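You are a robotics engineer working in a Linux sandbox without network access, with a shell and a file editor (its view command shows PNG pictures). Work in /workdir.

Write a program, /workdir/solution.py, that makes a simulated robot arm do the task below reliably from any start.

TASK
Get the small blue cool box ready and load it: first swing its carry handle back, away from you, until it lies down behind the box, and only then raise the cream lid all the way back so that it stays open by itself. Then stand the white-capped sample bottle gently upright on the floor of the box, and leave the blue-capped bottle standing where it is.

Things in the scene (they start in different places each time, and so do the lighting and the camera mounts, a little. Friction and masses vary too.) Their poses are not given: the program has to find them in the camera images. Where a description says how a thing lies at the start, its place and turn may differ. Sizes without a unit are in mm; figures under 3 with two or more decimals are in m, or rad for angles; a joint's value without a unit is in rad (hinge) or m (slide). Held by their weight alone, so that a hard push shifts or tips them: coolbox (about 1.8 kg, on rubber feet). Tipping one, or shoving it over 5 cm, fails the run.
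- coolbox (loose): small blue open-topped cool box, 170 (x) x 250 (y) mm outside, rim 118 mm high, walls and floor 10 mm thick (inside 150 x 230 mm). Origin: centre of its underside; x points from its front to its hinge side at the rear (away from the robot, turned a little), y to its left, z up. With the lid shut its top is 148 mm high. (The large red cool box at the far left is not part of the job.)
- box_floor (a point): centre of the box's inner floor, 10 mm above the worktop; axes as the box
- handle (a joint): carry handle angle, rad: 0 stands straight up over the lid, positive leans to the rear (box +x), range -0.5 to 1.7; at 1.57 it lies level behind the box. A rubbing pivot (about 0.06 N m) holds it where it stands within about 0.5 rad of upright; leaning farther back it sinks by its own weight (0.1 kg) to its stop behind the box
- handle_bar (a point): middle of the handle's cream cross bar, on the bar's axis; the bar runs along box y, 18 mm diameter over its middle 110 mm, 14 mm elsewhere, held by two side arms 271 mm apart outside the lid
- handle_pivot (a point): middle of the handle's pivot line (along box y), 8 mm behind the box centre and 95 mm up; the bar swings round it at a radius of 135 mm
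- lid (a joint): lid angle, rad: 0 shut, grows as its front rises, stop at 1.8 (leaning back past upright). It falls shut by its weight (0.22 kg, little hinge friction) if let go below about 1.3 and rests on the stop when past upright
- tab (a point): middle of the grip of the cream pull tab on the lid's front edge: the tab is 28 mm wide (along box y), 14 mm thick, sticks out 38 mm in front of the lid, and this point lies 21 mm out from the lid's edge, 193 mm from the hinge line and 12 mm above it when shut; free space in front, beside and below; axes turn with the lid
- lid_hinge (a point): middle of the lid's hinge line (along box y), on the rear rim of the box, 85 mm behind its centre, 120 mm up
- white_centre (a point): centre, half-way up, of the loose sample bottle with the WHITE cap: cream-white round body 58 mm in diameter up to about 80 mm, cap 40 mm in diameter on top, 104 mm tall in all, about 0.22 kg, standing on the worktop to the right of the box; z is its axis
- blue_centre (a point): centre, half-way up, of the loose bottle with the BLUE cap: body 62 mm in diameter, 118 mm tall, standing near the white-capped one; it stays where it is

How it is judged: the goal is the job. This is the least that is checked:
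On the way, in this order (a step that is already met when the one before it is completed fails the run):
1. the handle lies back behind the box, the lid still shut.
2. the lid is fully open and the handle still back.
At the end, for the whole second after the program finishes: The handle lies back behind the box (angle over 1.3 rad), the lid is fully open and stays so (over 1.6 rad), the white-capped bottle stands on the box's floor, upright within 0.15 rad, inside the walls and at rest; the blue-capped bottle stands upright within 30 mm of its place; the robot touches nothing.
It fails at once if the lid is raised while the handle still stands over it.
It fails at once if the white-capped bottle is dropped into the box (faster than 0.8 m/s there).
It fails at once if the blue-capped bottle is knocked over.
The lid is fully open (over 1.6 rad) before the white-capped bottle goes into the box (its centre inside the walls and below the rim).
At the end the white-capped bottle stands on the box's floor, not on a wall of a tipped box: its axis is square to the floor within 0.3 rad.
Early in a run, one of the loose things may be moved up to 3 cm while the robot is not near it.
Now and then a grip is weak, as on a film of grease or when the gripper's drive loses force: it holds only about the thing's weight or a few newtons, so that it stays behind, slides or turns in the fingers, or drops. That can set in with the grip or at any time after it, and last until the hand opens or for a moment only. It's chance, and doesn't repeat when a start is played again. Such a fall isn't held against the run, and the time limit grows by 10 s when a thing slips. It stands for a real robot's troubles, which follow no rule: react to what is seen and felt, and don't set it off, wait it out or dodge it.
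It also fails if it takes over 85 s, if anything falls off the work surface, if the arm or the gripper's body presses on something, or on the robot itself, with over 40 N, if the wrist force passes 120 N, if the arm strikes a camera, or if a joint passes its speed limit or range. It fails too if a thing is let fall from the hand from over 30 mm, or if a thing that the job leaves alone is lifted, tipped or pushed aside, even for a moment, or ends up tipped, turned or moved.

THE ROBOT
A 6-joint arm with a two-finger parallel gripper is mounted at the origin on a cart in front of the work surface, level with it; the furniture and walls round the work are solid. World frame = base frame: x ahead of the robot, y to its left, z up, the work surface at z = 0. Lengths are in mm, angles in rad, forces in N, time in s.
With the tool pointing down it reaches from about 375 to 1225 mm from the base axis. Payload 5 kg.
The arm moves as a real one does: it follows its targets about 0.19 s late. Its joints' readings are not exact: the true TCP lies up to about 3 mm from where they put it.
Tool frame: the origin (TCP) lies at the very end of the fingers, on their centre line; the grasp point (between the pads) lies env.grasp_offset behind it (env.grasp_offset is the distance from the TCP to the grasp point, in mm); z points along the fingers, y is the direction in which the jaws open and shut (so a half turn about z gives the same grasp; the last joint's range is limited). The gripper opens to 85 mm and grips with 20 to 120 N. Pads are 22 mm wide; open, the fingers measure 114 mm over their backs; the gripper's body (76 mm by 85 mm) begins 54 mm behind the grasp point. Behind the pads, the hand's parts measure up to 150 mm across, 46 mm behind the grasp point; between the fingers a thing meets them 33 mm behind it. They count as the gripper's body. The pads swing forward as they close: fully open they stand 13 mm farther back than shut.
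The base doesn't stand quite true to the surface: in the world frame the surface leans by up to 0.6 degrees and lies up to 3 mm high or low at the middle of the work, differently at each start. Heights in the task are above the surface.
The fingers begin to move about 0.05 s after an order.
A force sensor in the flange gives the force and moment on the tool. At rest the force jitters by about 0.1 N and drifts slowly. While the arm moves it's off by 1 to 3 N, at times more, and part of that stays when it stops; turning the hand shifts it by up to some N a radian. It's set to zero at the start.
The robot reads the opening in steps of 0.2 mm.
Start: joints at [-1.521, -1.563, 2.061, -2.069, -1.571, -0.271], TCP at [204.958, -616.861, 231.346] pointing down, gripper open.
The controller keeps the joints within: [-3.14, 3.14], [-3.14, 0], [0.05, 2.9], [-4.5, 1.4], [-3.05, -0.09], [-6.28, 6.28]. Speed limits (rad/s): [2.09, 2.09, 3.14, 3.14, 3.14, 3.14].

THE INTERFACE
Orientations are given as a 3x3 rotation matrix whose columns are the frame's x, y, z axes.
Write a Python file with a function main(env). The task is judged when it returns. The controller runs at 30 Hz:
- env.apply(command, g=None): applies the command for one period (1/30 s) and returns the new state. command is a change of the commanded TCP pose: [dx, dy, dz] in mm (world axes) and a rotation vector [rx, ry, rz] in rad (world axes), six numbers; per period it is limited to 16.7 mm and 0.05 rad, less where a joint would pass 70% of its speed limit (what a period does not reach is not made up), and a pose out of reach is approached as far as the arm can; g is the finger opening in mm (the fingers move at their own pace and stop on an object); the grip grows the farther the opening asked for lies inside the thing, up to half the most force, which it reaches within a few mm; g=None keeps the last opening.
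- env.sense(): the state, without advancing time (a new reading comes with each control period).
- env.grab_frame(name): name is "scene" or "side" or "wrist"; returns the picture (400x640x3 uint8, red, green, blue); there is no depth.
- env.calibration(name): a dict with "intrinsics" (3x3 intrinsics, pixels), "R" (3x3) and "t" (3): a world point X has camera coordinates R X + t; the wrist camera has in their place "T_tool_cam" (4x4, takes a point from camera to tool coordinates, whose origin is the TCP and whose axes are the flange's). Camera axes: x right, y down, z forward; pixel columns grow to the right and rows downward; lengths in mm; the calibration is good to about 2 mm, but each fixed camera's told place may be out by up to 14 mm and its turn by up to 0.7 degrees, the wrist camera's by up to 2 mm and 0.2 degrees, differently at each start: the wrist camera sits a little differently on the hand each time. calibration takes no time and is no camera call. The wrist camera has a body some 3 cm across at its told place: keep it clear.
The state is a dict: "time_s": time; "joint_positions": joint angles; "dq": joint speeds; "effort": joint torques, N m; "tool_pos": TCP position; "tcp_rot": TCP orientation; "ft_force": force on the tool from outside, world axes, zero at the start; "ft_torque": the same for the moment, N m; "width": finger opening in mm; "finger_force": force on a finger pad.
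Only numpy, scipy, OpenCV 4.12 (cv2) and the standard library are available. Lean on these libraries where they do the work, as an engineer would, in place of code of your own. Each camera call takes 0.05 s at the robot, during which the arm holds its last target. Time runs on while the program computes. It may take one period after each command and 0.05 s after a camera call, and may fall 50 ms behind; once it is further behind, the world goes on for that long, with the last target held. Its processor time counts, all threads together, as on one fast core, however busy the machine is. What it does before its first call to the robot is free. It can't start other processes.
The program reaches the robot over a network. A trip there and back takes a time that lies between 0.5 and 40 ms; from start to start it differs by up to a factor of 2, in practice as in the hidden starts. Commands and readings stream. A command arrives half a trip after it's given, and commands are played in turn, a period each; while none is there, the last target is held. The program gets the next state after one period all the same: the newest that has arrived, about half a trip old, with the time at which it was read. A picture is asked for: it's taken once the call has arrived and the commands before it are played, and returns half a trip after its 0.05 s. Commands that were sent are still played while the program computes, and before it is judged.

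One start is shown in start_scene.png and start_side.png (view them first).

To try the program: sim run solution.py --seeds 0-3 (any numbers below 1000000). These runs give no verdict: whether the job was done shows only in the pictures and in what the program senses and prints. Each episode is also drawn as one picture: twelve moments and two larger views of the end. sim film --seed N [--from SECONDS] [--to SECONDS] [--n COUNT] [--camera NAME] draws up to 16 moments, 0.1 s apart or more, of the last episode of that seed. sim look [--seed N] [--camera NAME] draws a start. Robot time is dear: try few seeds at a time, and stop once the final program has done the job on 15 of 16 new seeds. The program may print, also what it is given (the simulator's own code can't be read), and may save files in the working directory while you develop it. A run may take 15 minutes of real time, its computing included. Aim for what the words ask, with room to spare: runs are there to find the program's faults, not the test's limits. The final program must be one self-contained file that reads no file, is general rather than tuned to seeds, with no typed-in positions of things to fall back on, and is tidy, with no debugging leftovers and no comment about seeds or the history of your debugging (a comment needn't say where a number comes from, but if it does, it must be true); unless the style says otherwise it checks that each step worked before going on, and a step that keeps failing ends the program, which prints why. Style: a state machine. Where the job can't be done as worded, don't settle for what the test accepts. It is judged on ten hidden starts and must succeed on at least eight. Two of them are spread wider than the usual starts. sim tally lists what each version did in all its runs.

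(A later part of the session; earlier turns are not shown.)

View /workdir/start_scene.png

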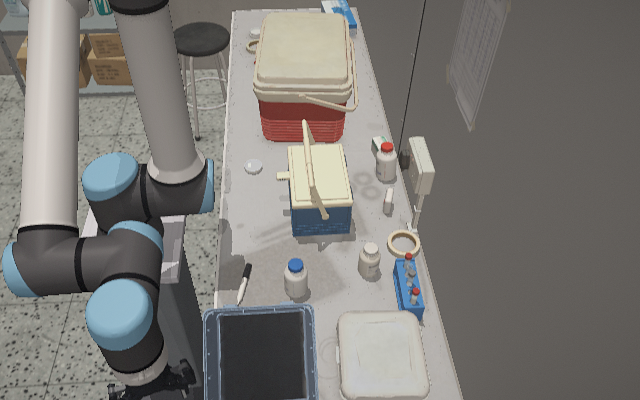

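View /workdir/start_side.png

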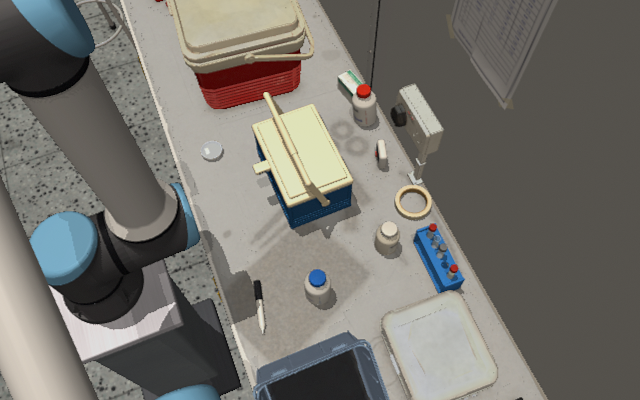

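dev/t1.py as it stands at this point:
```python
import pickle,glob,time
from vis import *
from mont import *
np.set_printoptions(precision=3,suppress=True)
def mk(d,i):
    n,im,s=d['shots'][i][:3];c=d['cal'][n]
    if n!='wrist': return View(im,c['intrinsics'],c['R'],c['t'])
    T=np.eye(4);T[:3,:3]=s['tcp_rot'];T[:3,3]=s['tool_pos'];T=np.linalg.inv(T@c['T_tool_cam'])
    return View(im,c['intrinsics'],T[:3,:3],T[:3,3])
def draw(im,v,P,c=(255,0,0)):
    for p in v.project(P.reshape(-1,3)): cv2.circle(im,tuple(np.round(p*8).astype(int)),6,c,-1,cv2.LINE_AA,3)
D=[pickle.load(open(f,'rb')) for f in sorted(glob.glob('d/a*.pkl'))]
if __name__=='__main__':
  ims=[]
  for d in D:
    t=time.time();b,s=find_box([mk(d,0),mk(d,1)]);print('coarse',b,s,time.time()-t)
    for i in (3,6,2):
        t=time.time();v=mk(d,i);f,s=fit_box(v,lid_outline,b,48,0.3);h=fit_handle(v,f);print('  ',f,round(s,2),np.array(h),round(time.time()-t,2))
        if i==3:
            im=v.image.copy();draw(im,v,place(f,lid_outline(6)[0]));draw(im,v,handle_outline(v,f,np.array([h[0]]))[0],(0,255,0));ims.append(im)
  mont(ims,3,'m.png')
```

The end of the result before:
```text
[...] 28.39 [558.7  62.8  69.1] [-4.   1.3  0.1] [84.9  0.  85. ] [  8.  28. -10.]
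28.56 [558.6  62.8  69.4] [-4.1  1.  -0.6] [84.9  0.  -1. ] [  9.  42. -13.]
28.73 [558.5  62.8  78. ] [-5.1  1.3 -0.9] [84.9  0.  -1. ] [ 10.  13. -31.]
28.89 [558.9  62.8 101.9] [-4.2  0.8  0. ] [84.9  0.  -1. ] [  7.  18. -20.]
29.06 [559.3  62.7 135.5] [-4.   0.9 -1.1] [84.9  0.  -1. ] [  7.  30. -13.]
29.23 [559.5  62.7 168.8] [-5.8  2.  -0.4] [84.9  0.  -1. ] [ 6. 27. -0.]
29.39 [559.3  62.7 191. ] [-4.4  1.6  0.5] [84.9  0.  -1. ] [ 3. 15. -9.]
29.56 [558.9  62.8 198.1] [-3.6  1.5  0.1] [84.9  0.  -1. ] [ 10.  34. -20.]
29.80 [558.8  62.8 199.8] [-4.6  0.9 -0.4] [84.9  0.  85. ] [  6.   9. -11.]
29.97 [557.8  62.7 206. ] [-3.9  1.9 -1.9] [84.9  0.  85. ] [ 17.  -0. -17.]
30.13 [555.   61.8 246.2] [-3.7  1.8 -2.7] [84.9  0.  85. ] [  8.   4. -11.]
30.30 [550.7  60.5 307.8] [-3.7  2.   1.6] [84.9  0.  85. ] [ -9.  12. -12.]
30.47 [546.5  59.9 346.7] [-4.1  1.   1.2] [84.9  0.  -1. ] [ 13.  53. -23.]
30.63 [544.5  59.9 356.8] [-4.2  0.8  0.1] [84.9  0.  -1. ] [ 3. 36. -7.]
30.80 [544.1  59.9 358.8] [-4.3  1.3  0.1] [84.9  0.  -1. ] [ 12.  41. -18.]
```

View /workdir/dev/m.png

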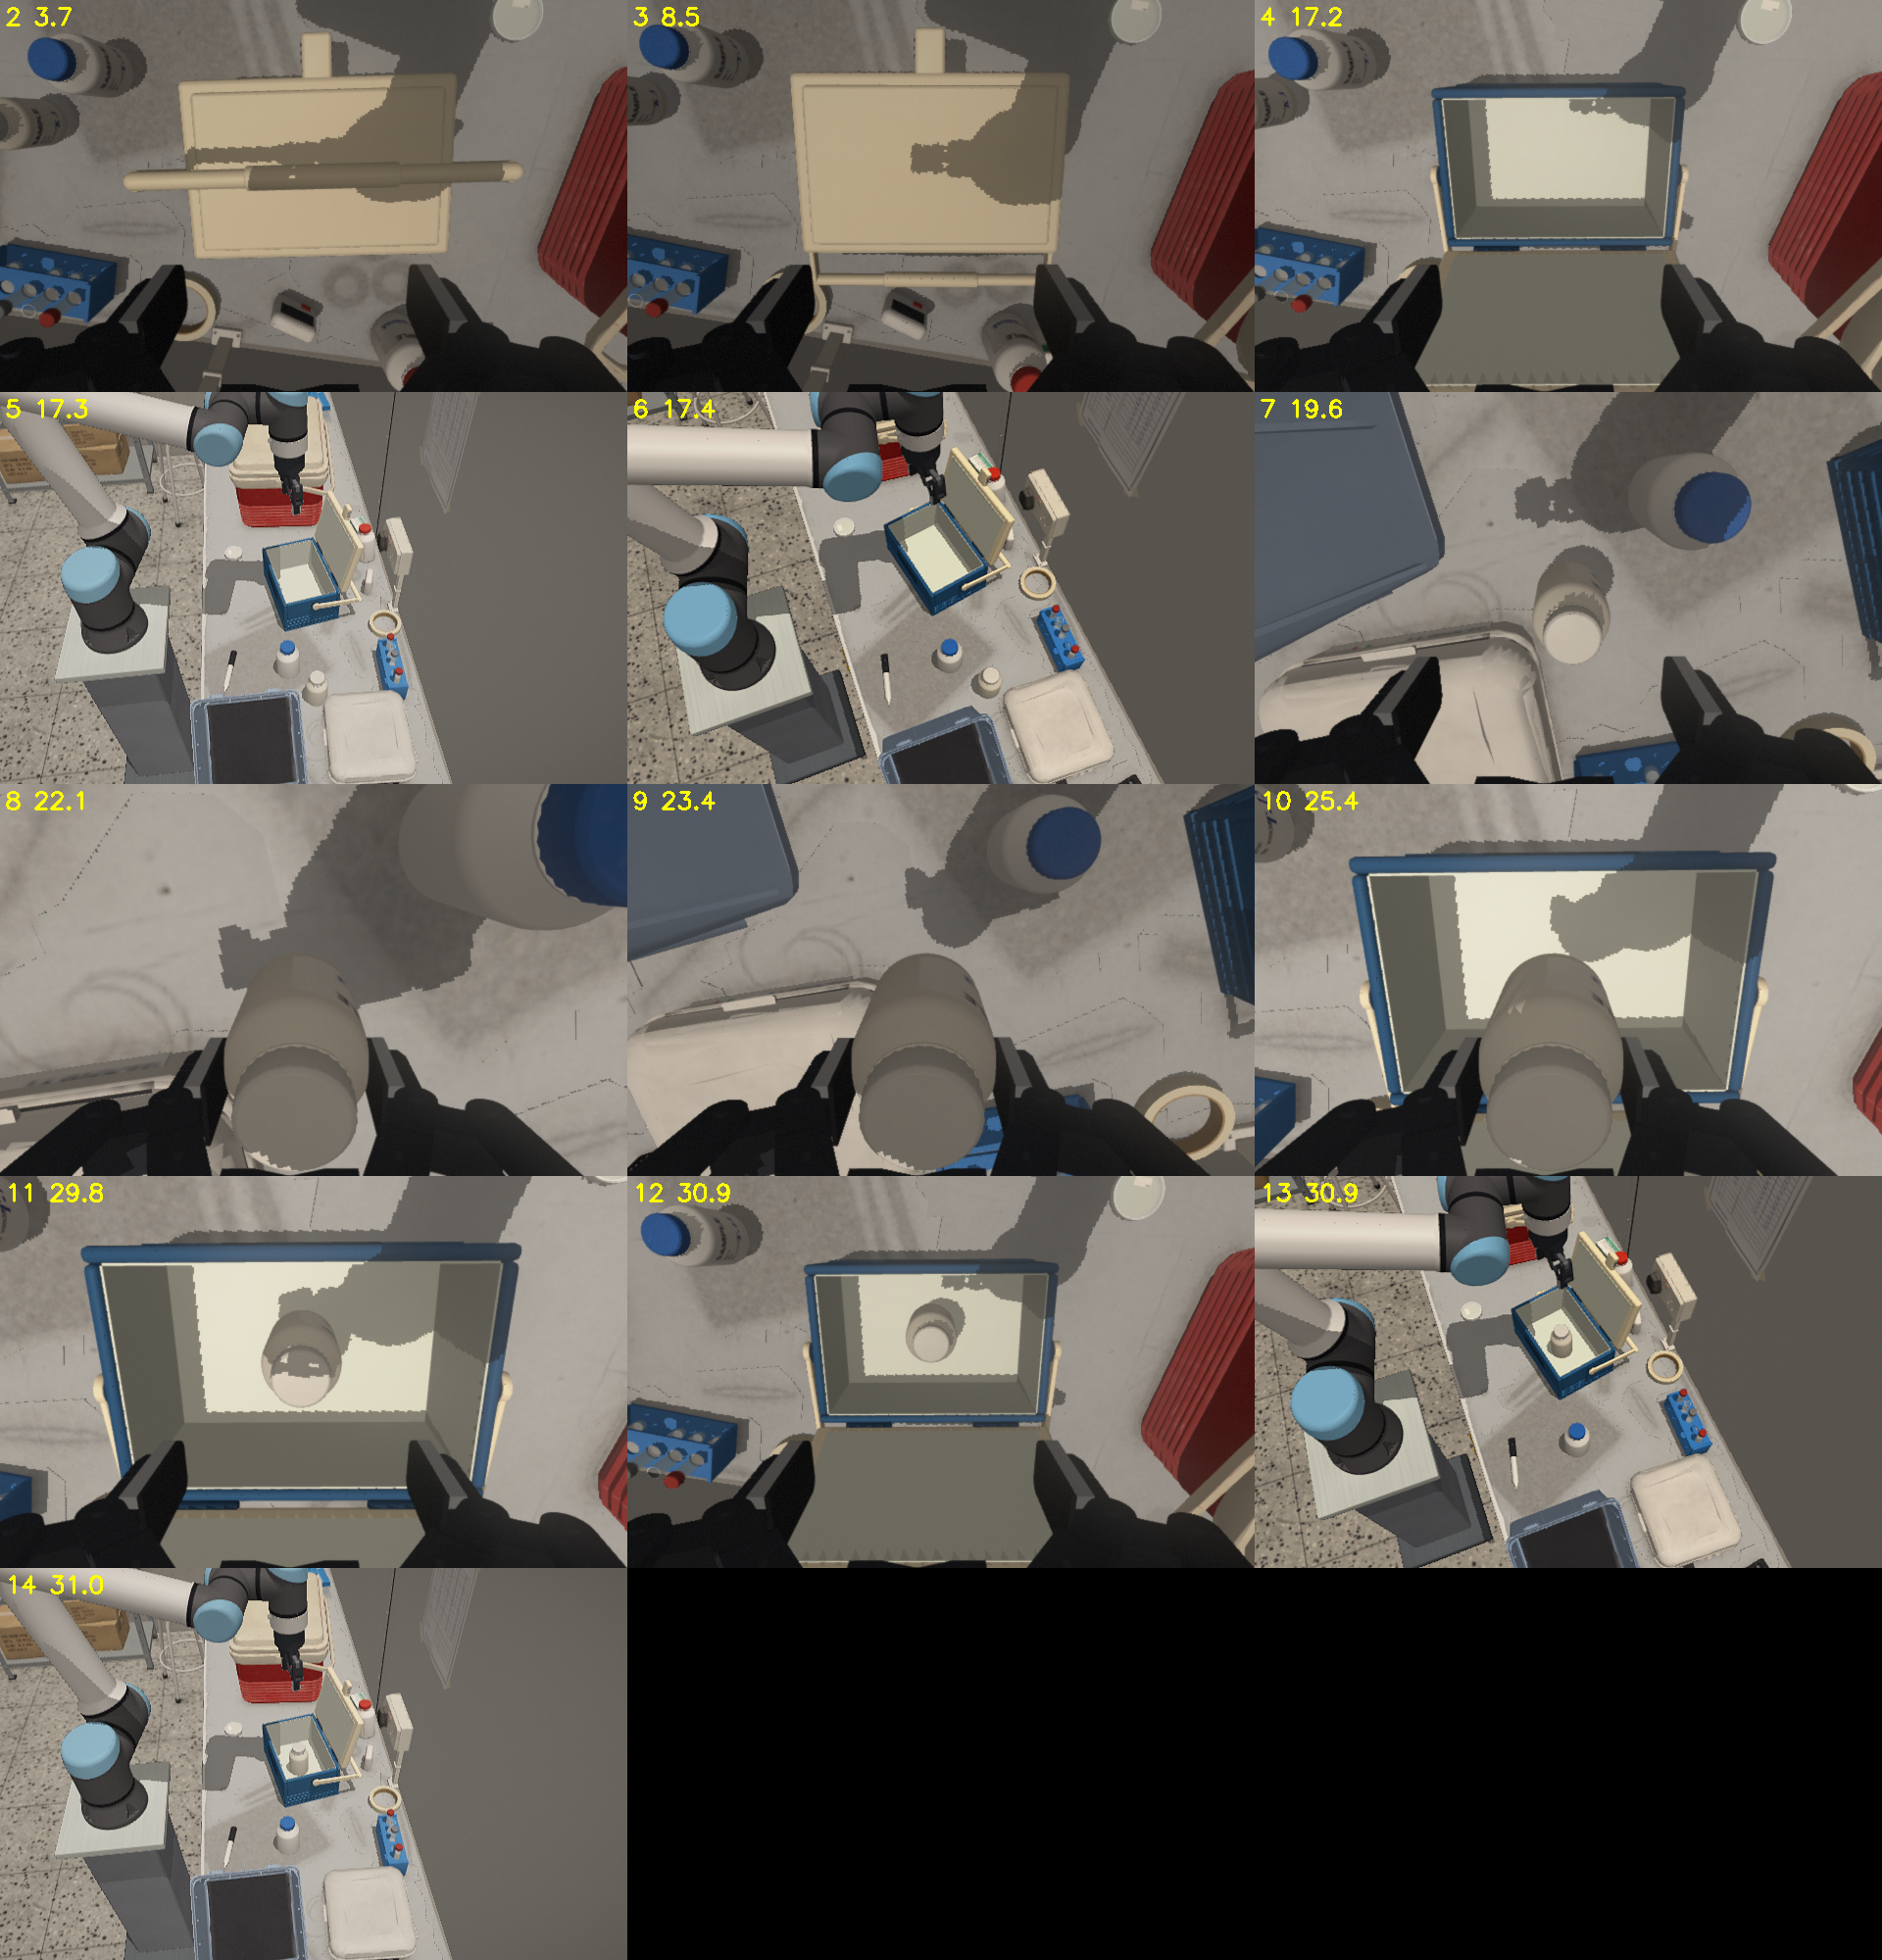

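```bash
cd /workdir/dev; cat > t5.py <<'E'
from t1 import *
r=pickle.load(open('d/r226353349.pkl','rb'));d=D[2]
A=[mk(d,2),mk(r,9)];B=[mk(r,4),mk(r,7)]
ims=[]
for V,xs,ys,zs in ((A,(660,360),(-250,-480),(30,45,60,75,90,105,120,135)),([mk(r,3),mk(r,6)],(860,560),(-80,-310),(30,50,70,90))):
  for z in zs:
    P=grid(np.linspace(*xs,450),np.linspace(*ys,345),[z]).reshape(450,345,3)
    o=[0,0] if V is A else [0,np.array([-2,-13,0])]
    g=[v.sample(v.image,P+k).mean(2) for v,k in zip(V,o)];g=[x/x.mean()*120 for x in g]
    im=np.clip(np.dstack([g[0],g[1],g[1]]),0,255).astype('uint8');cv2.putText(im,str(z),(5,25),0,.8,(255,255,0),2);ims.append(im)
mont(ims,4,'m.png',1.3)
E
python3 t5.py
```

View /workdir/dev/m.png

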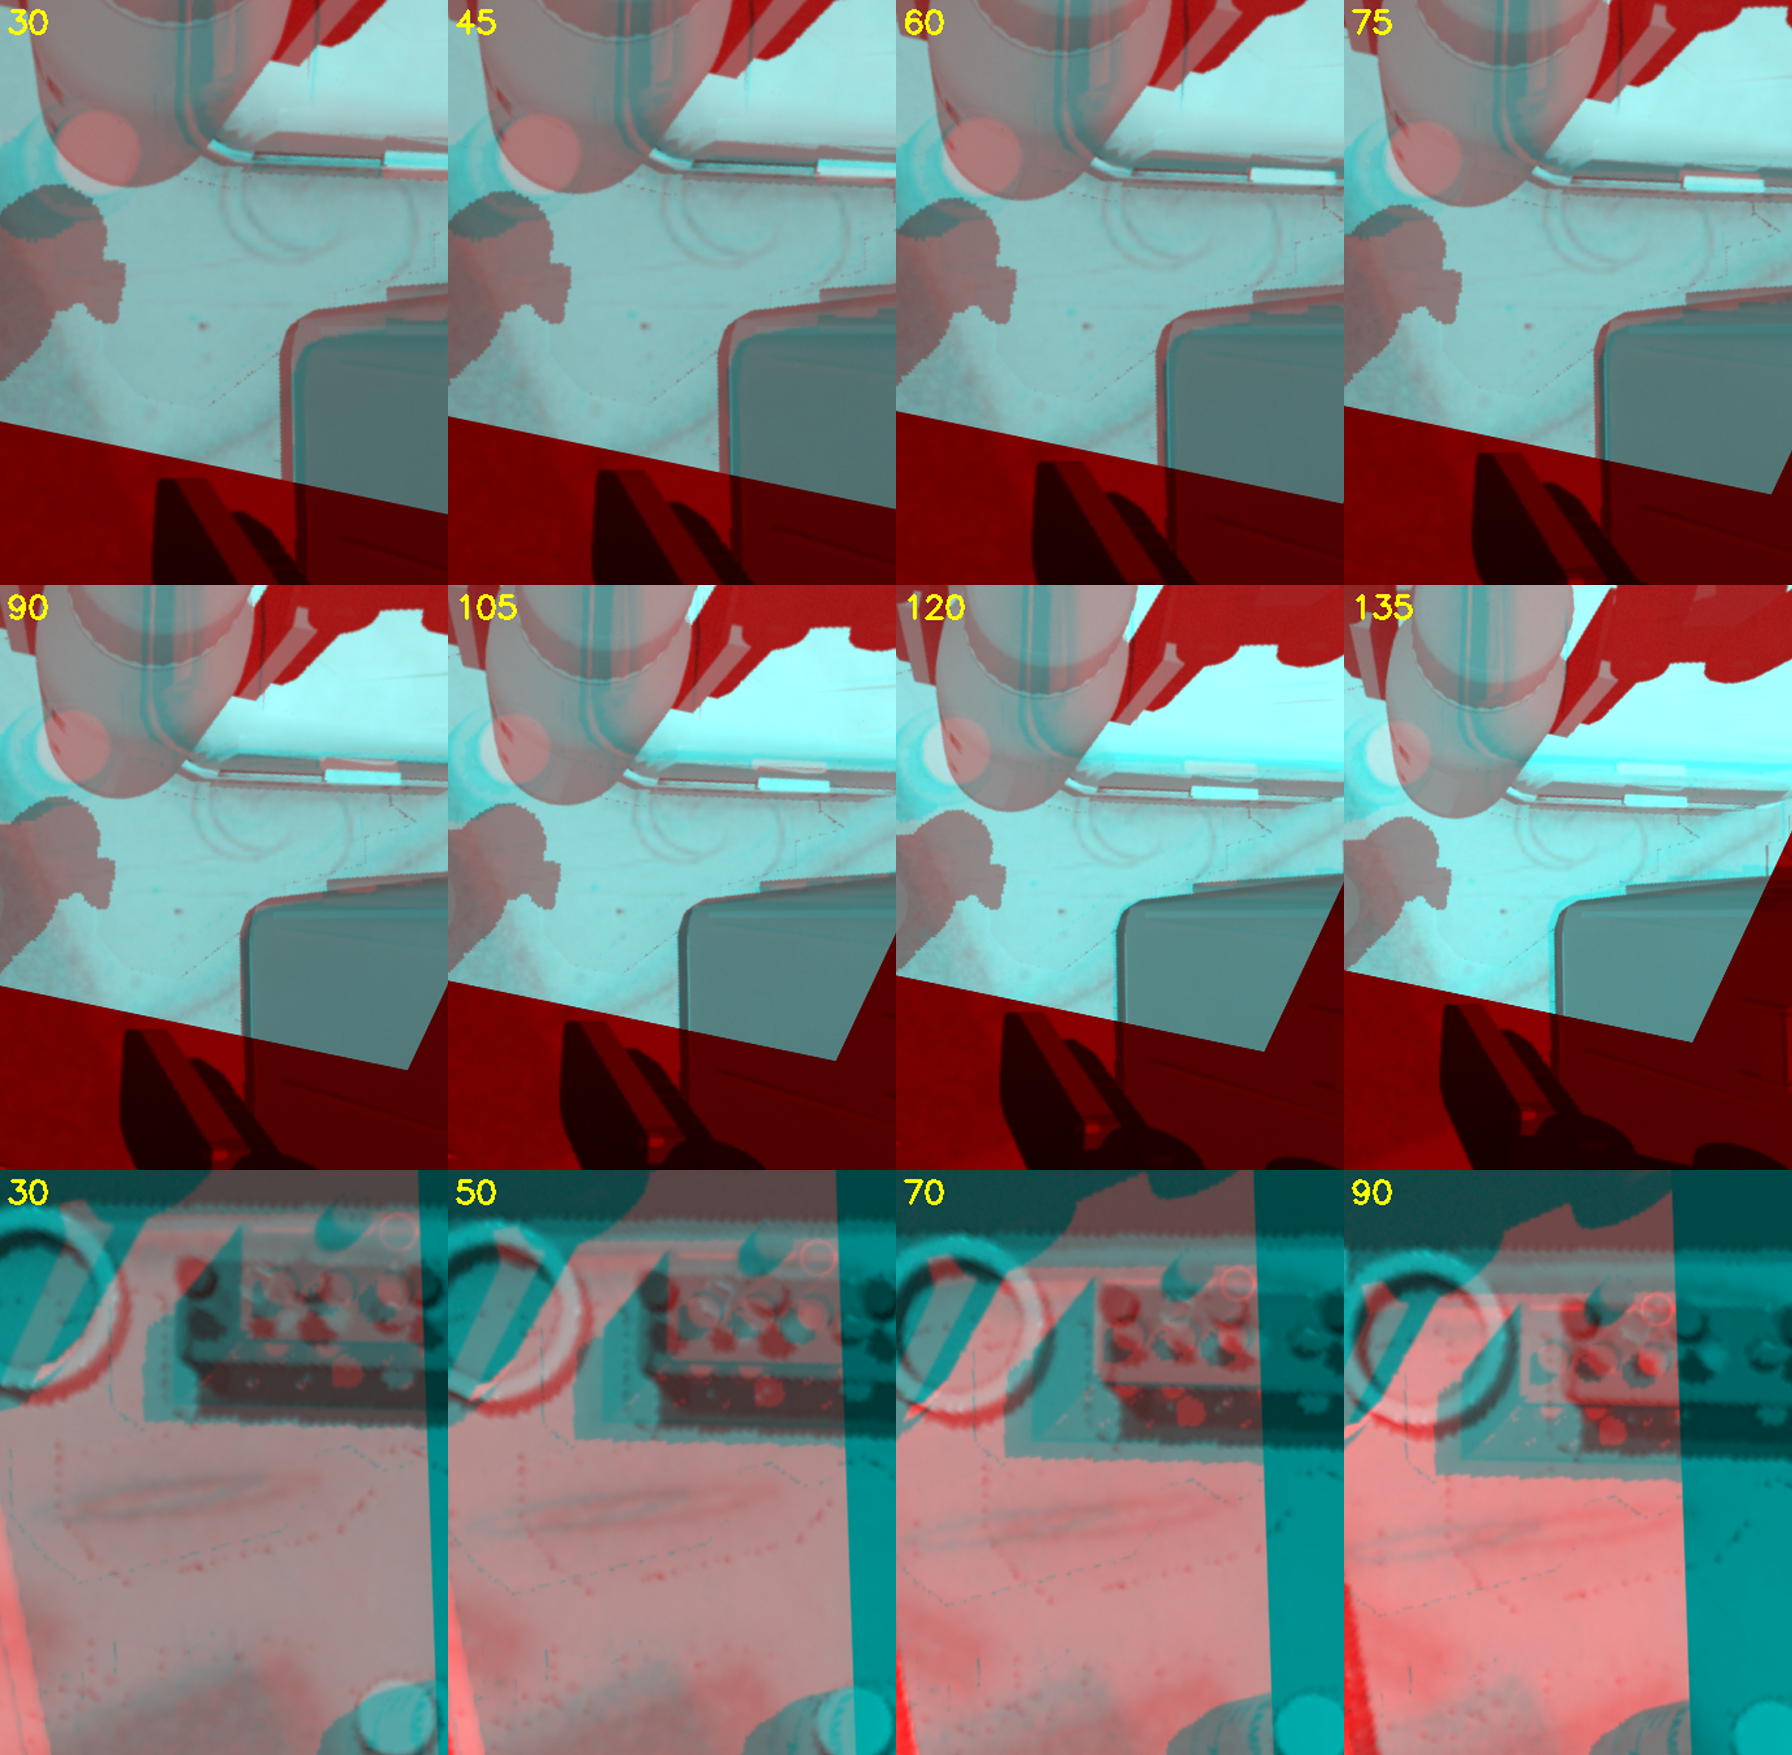

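```bash
cd /workdir/dev; cat > t6.py <<'E'
from t1 import *
r=pickle.load(open('d/r226353349.pkl','rb'))
b=np.array([563.55,63.81,-0.66,0.19]);b=fit_box(mk(r,3),lid_outline,b,8,.03)[0]
def open_outline(step):
    return segments(rectangle(BOX_HALF-WALL+1,RIM_Z)+rectangle(BOX_HALF+1,RIM_Z-3),step)
ims=[]
for i in (4,12,6,5):
    v=mk(r,i);f,s=fit_box(v,open_outline,b,32,.06,i in(5,6));print(i,f-b,s,fit_box(v,lid_outline,b,32,.06)[1])
    angles=np.arange(1.2,2.0,.01);P,T=segments(rectangle(LID_HALF,122)+rectangle(LID_HALF,141)[2:3],6)
    A=lid_point(P,angles);Bq=lid_point(P+T,angles);sc=v.edges(place(f,A),place(f,Bq-A,False)).mean(1);print('  lid',angles[sc.argmax()],sc.max(),np.median(sc))
    print('  rim tint',np.median(v.sample(v.tint,place(f,segments(rectangle(BOX_HALF-4,RIM_Z),10)[0]))))
    im=v.image.copy();draw(im,v,place(f,open_outline(6)[0]));draw(im,v,place(f,A[sc.argmax()]),(0,255,0));ims.append(im)
    if i==12: print(fit_standing(v,place(f,grid(span(0,48,3),span(0,87,3),[10]))))
v=mk(r,3);print('  rim tint',np.median(v.sample(v.tint,place(b,segments(rectangle(BOX_HALF-4,RIM_Z),10)[0]))))
v=mk(r,8);p=np.array([566.6,-304.4,-.66]);p,s=polish(lambda p:bottle_score(v,p,Z,20,True),p,[1,1,1]);print(p,s)
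im=v.image.copy();a=np.linspace(0,6.28,40)
for rr,z,c in((20,104,(255,0,0)),(20,88,(0,255,0)),(29,75,(0,0,255)),(29,0,(255,255,0))): draw(im,v,p+np.c_[rr*np.cos(a),rr*np.sin(a),z+0*a],c)
ims.append(im);ims.append(cv2.resize(im[200:400,150:470],(640,400)))
mont(ims,2,'m.png',1.3)
E
python3 t6.py
```

View /workdir/dev/m.png

```text
4 [-0.969  0.992 -2.404  0.008] 0.7424586415290833 0.546211838722229
  lid 1.7200000000000004 0.1368946 0.054833256
  rim tint 0.6254324
12 [-0.818  1.    -2.395  0.005] 0.7401396036148071 0.5396394729614258
  lid 1.9800000000000006 0.101681605 0.04960852
  rim tint 0.62127286
(array([560.416,  62.908,   6.916]), np.float64(0.5342826247215271))
6 [ -0.701 -14.861   0.     -0.016] 0.6044109463691711 0.43979087471961975
  lid 1.9000000000000006 0.4123641 0.20279068
  rim tint 1.0685812
5 [ 4.333  0.544  0.    -0.005] 0.6045935750007629 0.4441121816635132
  lid 1.7900000000000005 0.571427 0.25170863
  rim tint 0.7906898
  rim tint -0.18293576
[ 567.54  -305.756   -1.205] 0.38186296820640564
```

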